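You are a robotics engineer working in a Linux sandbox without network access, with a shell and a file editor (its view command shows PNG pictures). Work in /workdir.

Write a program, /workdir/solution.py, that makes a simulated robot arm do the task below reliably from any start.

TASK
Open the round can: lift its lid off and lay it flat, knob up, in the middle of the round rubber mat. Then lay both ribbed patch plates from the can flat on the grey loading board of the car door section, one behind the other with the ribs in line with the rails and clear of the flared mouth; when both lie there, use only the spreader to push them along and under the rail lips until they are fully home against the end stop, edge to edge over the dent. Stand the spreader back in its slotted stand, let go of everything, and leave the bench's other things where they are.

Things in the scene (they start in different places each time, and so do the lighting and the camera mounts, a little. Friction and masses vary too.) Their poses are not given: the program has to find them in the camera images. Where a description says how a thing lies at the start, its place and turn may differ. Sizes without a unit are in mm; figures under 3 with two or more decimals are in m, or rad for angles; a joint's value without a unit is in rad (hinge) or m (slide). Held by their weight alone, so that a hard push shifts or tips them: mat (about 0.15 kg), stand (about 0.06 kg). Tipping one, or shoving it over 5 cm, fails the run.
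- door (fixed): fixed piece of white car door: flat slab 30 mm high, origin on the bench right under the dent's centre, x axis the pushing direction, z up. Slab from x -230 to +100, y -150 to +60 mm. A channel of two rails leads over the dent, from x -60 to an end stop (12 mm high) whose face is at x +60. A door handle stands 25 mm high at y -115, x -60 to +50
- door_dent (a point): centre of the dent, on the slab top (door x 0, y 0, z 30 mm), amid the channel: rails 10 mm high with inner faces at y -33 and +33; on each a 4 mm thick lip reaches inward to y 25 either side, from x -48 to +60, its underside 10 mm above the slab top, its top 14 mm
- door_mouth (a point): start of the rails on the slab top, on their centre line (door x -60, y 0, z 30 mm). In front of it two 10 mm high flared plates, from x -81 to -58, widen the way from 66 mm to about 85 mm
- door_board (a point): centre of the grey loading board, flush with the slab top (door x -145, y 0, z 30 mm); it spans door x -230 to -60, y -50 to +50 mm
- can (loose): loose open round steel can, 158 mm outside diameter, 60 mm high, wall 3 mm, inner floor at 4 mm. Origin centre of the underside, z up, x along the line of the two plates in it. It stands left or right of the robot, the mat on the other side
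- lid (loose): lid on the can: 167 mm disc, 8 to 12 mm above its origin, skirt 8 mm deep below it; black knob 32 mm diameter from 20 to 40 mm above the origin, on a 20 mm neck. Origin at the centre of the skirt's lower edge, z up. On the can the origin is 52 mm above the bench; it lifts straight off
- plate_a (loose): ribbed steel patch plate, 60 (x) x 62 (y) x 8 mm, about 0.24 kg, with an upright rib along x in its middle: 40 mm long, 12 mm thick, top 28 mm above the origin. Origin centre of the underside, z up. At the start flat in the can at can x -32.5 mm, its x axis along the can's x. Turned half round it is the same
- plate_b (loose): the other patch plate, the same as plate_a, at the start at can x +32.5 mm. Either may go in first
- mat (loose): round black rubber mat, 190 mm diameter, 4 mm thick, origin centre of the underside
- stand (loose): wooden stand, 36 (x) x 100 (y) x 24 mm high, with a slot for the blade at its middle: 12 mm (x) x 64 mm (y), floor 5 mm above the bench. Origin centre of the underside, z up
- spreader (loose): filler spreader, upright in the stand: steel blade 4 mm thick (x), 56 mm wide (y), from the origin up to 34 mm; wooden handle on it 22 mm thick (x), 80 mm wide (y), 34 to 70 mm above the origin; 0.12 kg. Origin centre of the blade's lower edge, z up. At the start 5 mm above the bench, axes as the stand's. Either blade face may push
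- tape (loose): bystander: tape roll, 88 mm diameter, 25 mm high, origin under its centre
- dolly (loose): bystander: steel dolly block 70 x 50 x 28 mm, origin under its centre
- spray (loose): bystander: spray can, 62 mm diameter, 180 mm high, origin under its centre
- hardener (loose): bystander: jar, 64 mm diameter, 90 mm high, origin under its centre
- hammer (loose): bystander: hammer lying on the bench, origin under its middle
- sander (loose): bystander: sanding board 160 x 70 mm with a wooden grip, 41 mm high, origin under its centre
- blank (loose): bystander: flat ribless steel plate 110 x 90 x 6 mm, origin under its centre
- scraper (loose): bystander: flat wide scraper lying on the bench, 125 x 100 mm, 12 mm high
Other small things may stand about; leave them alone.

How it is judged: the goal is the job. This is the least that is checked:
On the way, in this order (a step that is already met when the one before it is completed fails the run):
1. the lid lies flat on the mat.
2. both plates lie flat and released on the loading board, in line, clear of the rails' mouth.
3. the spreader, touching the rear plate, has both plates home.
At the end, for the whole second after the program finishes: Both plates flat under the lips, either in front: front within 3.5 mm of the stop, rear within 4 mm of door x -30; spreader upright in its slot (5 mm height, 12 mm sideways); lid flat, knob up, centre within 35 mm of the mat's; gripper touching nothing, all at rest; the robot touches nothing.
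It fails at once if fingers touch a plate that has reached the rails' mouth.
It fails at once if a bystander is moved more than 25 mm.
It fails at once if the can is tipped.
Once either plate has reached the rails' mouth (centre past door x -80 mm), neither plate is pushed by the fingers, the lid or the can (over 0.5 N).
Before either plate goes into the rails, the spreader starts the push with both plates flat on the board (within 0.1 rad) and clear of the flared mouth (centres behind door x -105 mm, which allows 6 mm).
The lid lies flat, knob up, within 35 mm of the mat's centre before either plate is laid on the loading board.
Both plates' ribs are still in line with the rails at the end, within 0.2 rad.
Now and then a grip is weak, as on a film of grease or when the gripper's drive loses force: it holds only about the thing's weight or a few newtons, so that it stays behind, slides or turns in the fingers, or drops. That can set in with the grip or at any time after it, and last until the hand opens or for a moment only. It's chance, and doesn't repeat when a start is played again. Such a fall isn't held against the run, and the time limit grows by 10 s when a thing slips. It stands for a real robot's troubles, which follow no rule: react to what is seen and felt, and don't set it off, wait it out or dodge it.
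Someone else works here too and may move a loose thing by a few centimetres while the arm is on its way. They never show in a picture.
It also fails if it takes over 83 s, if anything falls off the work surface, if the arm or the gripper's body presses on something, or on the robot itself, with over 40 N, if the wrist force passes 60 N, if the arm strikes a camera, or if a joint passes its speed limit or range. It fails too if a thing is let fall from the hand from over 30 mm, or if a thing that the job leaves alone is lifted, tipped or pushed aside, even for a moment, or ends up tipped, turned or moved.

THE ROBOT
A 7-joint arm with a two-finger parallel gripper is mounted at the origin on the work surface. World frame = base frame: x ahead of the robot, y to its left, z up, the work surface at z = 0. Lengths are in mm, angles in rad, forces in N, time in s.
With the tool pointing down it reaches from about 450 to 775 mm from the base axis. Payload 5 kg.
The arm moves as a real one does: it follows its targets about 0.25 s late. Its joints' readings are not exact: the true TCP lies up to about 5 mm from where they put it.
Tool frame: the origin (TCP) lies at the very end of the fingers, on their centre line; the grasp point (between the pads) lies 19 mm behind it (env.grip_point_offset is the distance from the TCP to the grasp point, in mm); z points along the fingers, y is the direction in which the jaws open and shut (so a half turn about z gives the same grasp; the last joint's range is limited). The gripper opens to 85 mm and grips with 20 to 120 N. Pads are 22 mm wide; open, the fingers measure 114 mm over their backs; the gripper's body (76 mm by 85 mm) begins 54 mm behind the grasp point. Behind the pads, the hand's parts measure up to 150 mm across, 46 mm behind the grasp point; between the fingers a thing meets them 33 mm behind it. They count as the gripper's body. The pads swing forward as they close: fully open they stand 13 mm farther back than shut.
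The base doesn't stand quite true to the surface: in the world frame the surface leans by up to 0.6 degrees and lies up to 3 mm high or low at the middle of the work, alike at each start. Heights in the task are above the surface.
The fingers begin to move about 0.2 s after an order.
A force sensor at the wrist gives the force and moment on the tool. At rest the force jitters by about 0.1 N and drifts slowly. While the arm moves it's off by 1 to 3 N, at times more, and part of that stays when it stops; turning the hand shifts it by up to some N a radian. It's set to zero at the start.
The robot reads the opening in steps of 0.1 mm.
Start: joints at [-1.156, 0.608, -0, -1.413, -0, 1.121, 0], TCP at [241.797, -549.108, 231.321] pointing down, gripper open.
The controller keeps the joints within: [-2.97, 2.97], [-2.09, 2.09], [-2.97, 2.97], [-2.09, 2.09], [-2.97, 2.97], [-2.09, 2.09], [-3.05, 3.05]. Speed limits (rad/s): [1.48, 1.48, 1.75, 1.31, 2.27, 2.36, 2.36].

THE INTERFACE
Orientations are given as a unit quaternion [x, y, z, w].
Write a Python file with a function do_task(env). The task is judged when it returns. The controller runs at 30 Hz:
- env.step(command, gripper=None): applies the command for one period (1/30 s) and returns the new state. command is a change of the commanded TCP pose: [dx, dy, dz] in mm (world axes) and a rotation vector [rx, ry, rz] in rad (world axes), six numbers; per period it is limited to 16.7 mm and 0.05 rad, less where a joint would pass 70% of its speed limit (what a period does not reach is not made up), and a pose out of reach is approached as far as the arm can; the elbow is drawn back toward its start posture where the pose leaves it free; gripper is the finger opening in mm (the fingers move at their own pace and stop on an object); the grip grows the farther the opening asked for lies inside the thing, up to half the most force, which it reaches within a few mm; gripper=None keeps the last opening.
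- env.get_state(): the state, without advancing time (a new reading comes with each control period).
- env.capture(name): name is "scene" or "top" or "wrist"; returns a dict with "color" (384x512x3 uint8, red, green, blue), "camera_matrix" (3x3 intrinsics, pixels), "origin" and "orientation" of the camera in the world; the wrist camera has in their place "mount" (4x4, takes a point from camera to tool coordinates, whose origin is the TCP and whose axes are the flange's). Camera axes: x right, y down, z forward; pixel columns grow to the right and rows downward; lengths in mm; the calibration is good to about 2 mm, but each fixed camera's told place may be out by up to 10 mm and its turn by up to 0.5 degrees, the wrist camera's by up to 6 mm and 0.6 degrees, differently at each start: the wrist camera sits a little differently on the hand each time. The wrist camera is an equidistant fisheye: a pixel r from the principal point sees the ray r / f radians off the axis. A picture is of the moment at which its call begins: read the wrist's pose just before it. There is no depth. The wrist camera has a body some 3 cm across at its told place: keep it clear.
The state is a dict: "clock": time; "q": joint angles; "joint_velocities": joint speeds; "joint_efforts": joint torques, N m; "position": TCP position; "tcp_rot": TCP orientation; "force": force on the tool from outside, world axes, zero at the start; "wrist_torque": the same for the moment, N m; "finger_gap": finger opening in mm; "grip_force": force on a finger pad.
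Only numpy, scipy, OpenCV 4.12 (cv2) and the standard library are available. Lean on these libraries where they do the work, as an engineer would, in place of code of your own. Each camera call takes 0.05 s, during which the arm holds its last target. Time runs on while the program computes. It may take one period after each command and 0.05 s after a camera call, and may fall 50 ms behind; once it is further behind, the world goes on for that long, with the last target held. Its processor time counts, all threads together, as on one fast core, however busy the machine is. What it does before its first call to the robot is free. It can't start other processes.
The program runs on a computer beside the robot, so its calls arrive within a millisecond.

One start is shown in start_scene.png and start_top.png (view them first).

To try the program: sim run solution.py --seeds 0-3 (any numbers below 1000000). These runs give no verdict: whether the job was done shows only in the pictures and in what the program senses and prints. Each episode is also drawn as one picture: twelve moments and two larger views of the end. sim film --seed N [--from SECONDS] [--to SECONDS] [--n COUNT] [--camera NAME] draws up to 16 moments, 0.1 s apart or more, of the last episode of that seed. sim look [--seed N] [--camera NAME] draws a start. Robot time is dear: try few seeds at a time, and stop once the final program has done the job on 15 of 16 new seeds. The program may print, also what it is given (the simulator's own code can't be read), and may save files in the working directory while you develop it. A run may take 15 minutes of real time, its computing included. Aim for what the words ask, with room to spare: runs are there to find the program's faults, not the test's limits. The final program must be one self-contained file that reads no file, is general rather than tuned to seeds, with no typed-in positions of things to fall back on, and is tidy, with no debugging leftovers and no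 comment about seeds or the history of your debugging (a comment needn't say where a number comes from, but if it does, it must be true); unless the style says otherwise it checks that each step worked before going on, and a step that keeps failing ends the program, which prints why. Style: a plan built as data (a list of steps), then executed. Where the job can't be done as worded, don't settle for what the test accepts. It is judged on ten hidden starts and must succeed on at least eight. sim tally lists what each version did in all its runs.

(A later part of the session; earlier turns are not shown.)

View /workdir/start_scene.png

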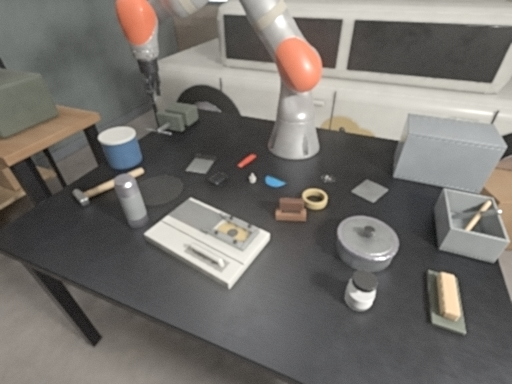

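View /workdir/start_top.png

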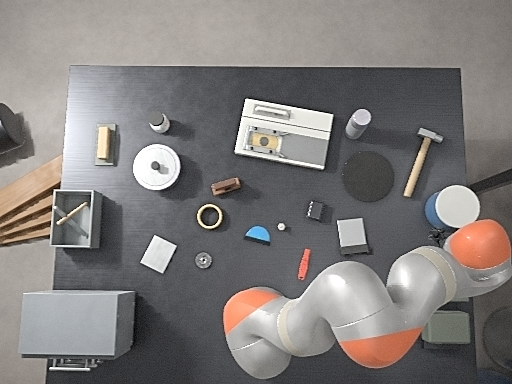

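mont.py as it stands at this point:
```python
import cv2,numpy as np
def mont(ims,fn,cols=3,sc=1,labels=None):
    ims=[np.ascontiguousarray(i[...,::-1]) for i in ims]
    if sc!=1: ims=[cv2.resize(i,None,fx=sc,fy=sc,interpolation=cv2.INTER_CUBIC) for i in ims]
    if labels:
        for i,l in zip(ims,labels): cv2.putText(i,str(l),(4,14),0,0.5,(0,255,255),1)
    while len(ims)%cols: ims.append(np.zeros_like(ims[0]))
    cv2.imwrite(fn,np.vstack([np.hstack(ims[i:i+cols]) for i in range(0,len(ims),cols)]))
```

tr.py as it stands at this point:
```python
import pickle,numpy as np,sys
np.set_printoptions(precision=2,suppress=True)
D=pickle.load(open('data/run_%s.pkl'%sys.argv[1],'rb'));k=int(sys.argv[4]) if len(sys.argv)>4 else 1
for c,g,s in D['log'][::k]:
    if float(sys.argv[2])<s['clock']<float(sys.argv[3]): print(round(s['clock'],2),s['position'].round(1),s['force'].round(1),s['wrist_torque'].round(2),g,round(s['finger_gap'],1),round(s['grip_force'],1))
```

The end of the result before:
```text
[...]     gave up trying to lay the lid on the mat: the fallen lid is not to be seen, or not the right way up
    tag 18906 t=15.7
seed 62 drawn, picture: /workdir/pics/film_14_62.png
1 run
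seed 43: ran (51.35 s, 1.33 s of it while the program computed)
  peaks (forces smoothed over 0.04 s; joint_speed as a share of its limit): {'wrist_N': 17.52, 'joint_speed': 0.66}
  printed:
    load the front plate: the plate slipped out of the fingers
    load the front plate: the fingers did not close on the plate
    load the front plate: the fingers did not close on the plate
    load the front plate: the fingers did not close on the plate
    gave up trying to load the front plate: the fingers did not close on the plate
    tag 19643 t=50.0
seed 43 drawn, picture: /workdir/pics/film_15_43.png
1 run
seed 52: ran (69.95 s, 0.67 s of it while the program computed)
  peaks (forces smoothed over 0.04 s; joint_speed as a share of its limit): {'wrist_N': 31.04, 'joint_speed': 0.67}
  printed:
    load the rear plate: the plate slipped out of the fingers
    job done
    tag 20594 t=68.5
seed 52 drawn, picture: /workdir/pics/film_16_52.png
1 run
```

```bash
cd /workdir; grep -v search data/run_19643.txt | sed -n 17,70p;  grep -v search data/run_20594.txt | sed -n 26,52p; grep -v search data/run_18906.txt | sed -n 7,20p; python3 - <<'E'
import pickle
from mont import mont
ims=[]
for t,k in (('18906',[-1]),('19643',[8,9,10,11]),('20594',[11,12])):
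    c=[c for c in pickle.load(open('data/run_%s.pkl'%t,'rb'))['caps']]
    c=c[1:]
    ims+=[c[i][2]['color'] for i in k]
mont(ims,'m.png',3)
E
```

View /workdir/m.png

View /workdir/pics/film_14_62.png

```text
 18.7 take_plate (-116,)
 22.2    fit can [ 560.1 -384.     2.3] [ -0.   -0.  155.8] sup 0.77 inhand [-26.7  -2.9 -81.9] [  0.    0.  179.6]
 22.2    fit plate [ 590.5 -397.1    6.3] [ -0.   -0.  -25.6] sup 0.89 inhand [  6.4  -2.6 -78. ] [-0.  -0.  -1.8]
 23.8    close -> None [ 590.6 -397.1   19. ] [ -0.   -0.  -25.6] F [-0.8  0.1  4.8] gap 10.5 grip 62 []
 23.8 lay_plate (-116,)
 25.5 !! the plate slipped out of the fingers
 25.8 take_plate (-116,)
 26.6    fit plate [ 657.3 -181.2   41.4] [-21.1 -14.8 -28.3] sup 0.68 inhand [  82.2    0.3 -121.9] [-21.1 -14.8 -66.9]
 26.6    fit plate [ 658.2 -177.7   37.1] [ -3.3 -13.8 -28.7] sup 0.64 inhand [  85.     2.5 -126.2] [ -3.3 -13.8 -67.3]
 26.6    fit plate [ 655.6 -176.1   38.1] [ -3.4  23.1 -30.9] sup 0.55 inhand [  84.     5.3 -125.2] [ -3.4  23.1 -69.5]
 26.6    fit plate [ 650.9 -184.3   22.3] [-29.7   5.6 -34.3] sup 0.69 inhand [  75.2    1.9 -141. ] [-29.7   5.6 -72.9]
 26.6    fit plate [ 655.5 -180.    29. ] [-17.  -11.5 -28.9] sup 0.63 inhand [  81.5    2.4 -134.3] [-17.  -11.5 -67.5]
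 28.5    fit plate [ 658.4 -181.6   37. ] [-18.3  -9.3 -31.5] sup 0.63 inhand [ 16.2   0.6 -87. ] [-18.3  -9.3  -3.6]
 28.5    fit plate [ 656.1 -176.5   35.4] [ 12.6   9.7 -36.1] sup 0.51 inhand [ 11.8   4.  -88.7] [12.7  9.7 -8.3]
 28.5    fit plate [ 655.3 -179.1   36.6] [-17.4  12.  -29.7] sup 0.60 inhand [ 12.4   1.3 -87.5] [-17.4  12.   -1.9]
 28.5    fit plate [ 657.6 -177.4   32.1] [ -2.9  -1.8 -35.2] sup 0.53 inhand [ 13.6   3.9 -92. ] [-2.9 -1.8 -7.4]
 28.5    fit plate [ 657.7 -176.1   39.7] [  0.4  12.3 -29.9] sup 0.53 inhand [ 13.1   5.  -84.4] [ 0.4 12.3 -2. ]
 31.1    press -> False [ 658.8 -177.1   48.9] [-18.3  -9.3 -31.5] F [-0.4 -0.  -0. ] gap 36.1 grip 0 [6]
 32.1 !! the fingers did not close on the plate
 32.1 take_plate (-116,)
 34.0    fit plate [ 657.5 -181.    42. ] [-19.7 -14.9 -28.5] sup 0.69 inhand [  82.8    3.5 -122.2] [-19.6 -14.6 -65.3]
 34.0    fit plate [ 658.5 -178.1   37.6] [ -4.  -16.9 -28.2] sup 0.59 inhand [  85.3    5.2 -126.6] [ -4.  -16.6 -65. ]
 34.0    fit plate [ 655.1 -176.4   30.4] [ -3.9  16.2 -30.4] sup 0.54 inhand [  83.6    8.6 -133.8] [ -3.9  16.5 -67.2]
 34.0    fit plate [ 653.8 -178.5   30.1] [-19.3  14.9 -33.6] sup 0.55 inhand [  81.2    7.7 -134.1] [-19.2  15.2 -70.5]
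 34.0    fit plate [ 650.9 -184.    23.6] [-28.9   9.6 -35.6] sup 0.68 inhand [  75.7    5.1 -140.6] [-28.8   9.9 -72.5]
 35.9    fit plate [ 659.7 -182.3   40.5] [-16.7 -12.7 -31.8] sup 0.59 inhand [ 17.7   0.2 -84.1] [-16.7 -12.7  -3.7]
 35.9    fit plate [ 656.  -176.2   34.2] [ 13.6   9.6 -36.8] sup 0.52 inhand [ 11.6   3.8 -90.4] [13.6  9.6 -8.8]
 35.9    fit plate [ 657.7 -177.    31.5] [ -3.8  -1.7 -34.4] sup 0.49 inhand [ 13.4   3.9 -93.2] [-3.8 -1.7 -6.4]
 35.9    fit plate [ 658.1 -176.4   42.1] [ -0.1  11.9 -29.4] sup 0.53 inhand [ 13.6   4.6 -82.5] [-0.1 11.9 -1.4]
 35.9    fit plate [ 656.2 -179.    37. ] [-15.4  11.3 -30.1] sup 0.60 inhand [ 13.    1.5 -87.6] [-15.4  11.3  -2.1]
 40.3    press -> False [ 660.  -177.2   49. ] [-15.5  11.3 -30.1] F [-0.3 -0.1  0.1] gap 36.1 grip 0 [6]
 41.3 !! the fingers did not close on the plate
 41.3 take_plate (-116,)
 43.8    fit plate [ 658.4 -180.9   44.4] [-19.2 -15.5 -29.1] sup 0.66 inhand [  84.2    2.4 -119.1] [-18.7 -15.7 -66. ]
 43.8    fit plate [ 658.9 -177.6   36.2] [  0.3 -17.6 -28.4] sup 0.58 inhand [  86.6    4.8 -127.3] [  0.8 -17.8 -65.4]
 43.8    fit plate [ 655.2 -176.2   30.8] [ -3.3  17.6 -30. ] sup 0.56 inhand [  84.5    8.2 -132.7] [ -2.8  17.4 -66.7]
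 43.8    fit plate [ 649.5 -186.3   20. ] [-30.1  -3.7 -30.5] sup 0.76 inhand [  74.     3.5 -143.6] [-29.7  -3.8 -67.3]
 43.8    fit plate [ 650.8 -184.2   21.2] [-28.3   6.8 -35. ] sup 0.70 inhand [  76.3    4.4 -142.4] [-27.9   6.7 -71.7]
 45.7    fit plate [ 654.4 -177.9   21.4] [-16.6   4.6 -30.4] sup 0.56 inhand [ 15.4  10.5 -79.6] [-16.6   4.6  -1. ]
 45.7    fit plate [ 654.4 -175.5   24.2] [ 12.5   9.  -37.2] sup 0.49 inhand [ 14.2  12.5 -76.7] [12.5  9.  -7.8]
 45.7    fit plate [ 657.3 -175.3   20.8] [ -0.6  -2.8 -29.4] sup 0.51 inhand [ 16.7  14.2 -80.1] [-0.6 -2.8 -0.1]
 45.7    fit plate [ 652.  -174.6   15.7] [ -2.3  21.5 -37.5] sup 0.50 inhand [ 11.7  12.2 -85.2] [-2.3 21.5 -8.2]
 45.7    fit plate [ 655.1 -179.3   20.6] [-19.1  -6.1 -30.6] sup 0.63 inhand [ 16.7   9.6 -80.3] [-19.1  -6.1  -1.3]
 48.7    press -> True [ 656.3 -174.5   34.4] [-19.1  -6.1 -30.6] F [-0.7  0.1  1.1] gap 36.1 grip 0 [6]
 50.0 !! the fingers did not close on the plate
 50.0 end
 28.5    fit plate [ 617.  -124.8   34.6] [-0.   0.  78.8] sup 0.85 inhand [ 14.3   0.  -82. ] [ 0.  -0.   0.2]
 28.5 turn_to_other_plate (-116,)
 28.5 take_plate (-182,)
 30.7    fit can [ 527.1 -407.1    2.1] [  0.   -0.  151.3] sup 0.84 inhand [ 36.6  -0.5 -84.5] [ -0.    0.  177.4]
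 30.7    fit plate [ 498.2 -390.4    6. ] [ -0.   -0.  -27.8] sup 0.96 inhand [  3.3   1.7 -80.6] [ 0.  -0.  -1.7]
 32.3    close -> None [ 498.4 -390.5   18.8] [ -0.   -0.  -27.8] F [-0.3 -0.3  5.8] gap 10.4 grip 62 []
 32.3 lay_plate (-182,)
 33.3 !! the plate slipped out of the fingers
 33.7 take_plate (-182,)
 34.4    fit plate [ 500.9 -388.5    5.5] [ -0.8  -1.2 -26.2] sup 1.00 inhand [  36.1  -29.5 -157.9] [ -0.7  -1.2 -14.6]
 34.4    fit plate [ 499.5 -387.9    5.1] [ -0.8  15.6 -26.7] sup 0.95 inhand [  34.6  -29.1 -158.4] [ -0.7  15.6 -15.1]
 34.4    fit plate [ 501.1 -388.6    6.1] [ -0.7  -1.5 -26.2] sup 1.00 inhand [  36.3  -29.5 -157.3] [ -0.7  -1.5 -14.6]
 34.4    fit plate [ 507.8 -387.4   28.4] [  4.2  -0.4 -26.5] sup 0.93 inhand [  42.6  -27.  -135.1] [  4.3  -0.4 -14.8]
 34.4    fit plate [ 505.  -390.7    5.1] [ -1.1 -18.7 -25.5] sup 0.88 inhand [  40.6  -30.8 -158.4] [ -1.  -18.7 -13.9]
 35.8    fit plate [ 501.1 -387.8    5.8] [ -0.3  -1.1 -26.2] sup 0.96 inhand [ 15.5   0.  -81.9] [-0.3 -1.1 -0.4]
 35.8    fit plate [ 501.  -387.8    5.6] [ -0.2  -0.7 -26.2] sup 0.96 inhand [ 15.4   0.  -82.1] [-0.2 -0.7 -0.4]
 35.8    fit plate [ 504.5 -389.4    5.7] [  0.1 -13.7 -26.6] sup 0.81 inhand [ 19.2   0.1 -82. ] [  0.1 -13.7  -0.8]
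 35.8    fit plate [ 500.5 -386.7    7.7] [ 14.5   5.5 -26.2] sup 0.71 inhand [ 14.5   0.8 -80. ] [14.5  5.5 -0.4]
 35.8    fit plate [ 502.6 -387.7    6.6] [ 13.8  -3.9 -27.8] sup 0.69 inhand [ 16.8   0.8 -81. ] [13.8 -3.9 -2. ]
 38.2    press -> False [ 501.2 -387.9   18.6] [ -0.    0.  -26.2] F [0.1 0.  0.1] gap 36.1 grip 0 [6]
 38.7    close -> None [ 501.3 -388.    18.5] [ -0.   -0.  -26.2] F [-0.1 -0.2  4.9] gap 10.4 grip 61 []
 38.7 lay_plate (-182,)
 41.3    fit plate [ 603.1 -189.7   78. ] [ 0.   0.1 78.7] sup 1.00 inhand [  0.3   0.4 -12.6] [0.  0.1 0.2]
 41.3    feel_for_slip -> 3.5 [ 603.4 -190.1   90.6] [ 0.  -0.  78.5] F [ 0.1 -0.1 -2. ] gap 10.4 grip 61 []
 43.4    press -> True [ 603.9 -190.3   46.8] [-0.  -0.  78.6] F [ 0.2  0.2 -1.8] gap 10.4 grip 60 [9.5]
 43.8 plate_is_laid (-182,)
 44.7    fit plate [ 616.9 -125.    34.4] [-0.  0. 79.] sup 0.87 inhand [ 61.7   0.1 -81.8] [ 0.  -0.   0.4]
 11.9    close -> None [ 530.7 -300.7   74.8] [  0.   -0.  -29.5] F [-1.2  0.5  9.1] gap 30.0 grip 59 []
 11.9 lay_lid ()
 13.8 !! the lid slipped out of the fingers
 14.2 take_lid ()
 14.9 !! the fallen lid is not to be seen, or not the right way up
 14.9 take_lid ()
 15.3 !! the fallen lid is not to be seen, or not the right way up
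 15.3 take_lid ()
 15.7 !! the fallen lid is not to be seen, or not the right way up
 15.7 end
```

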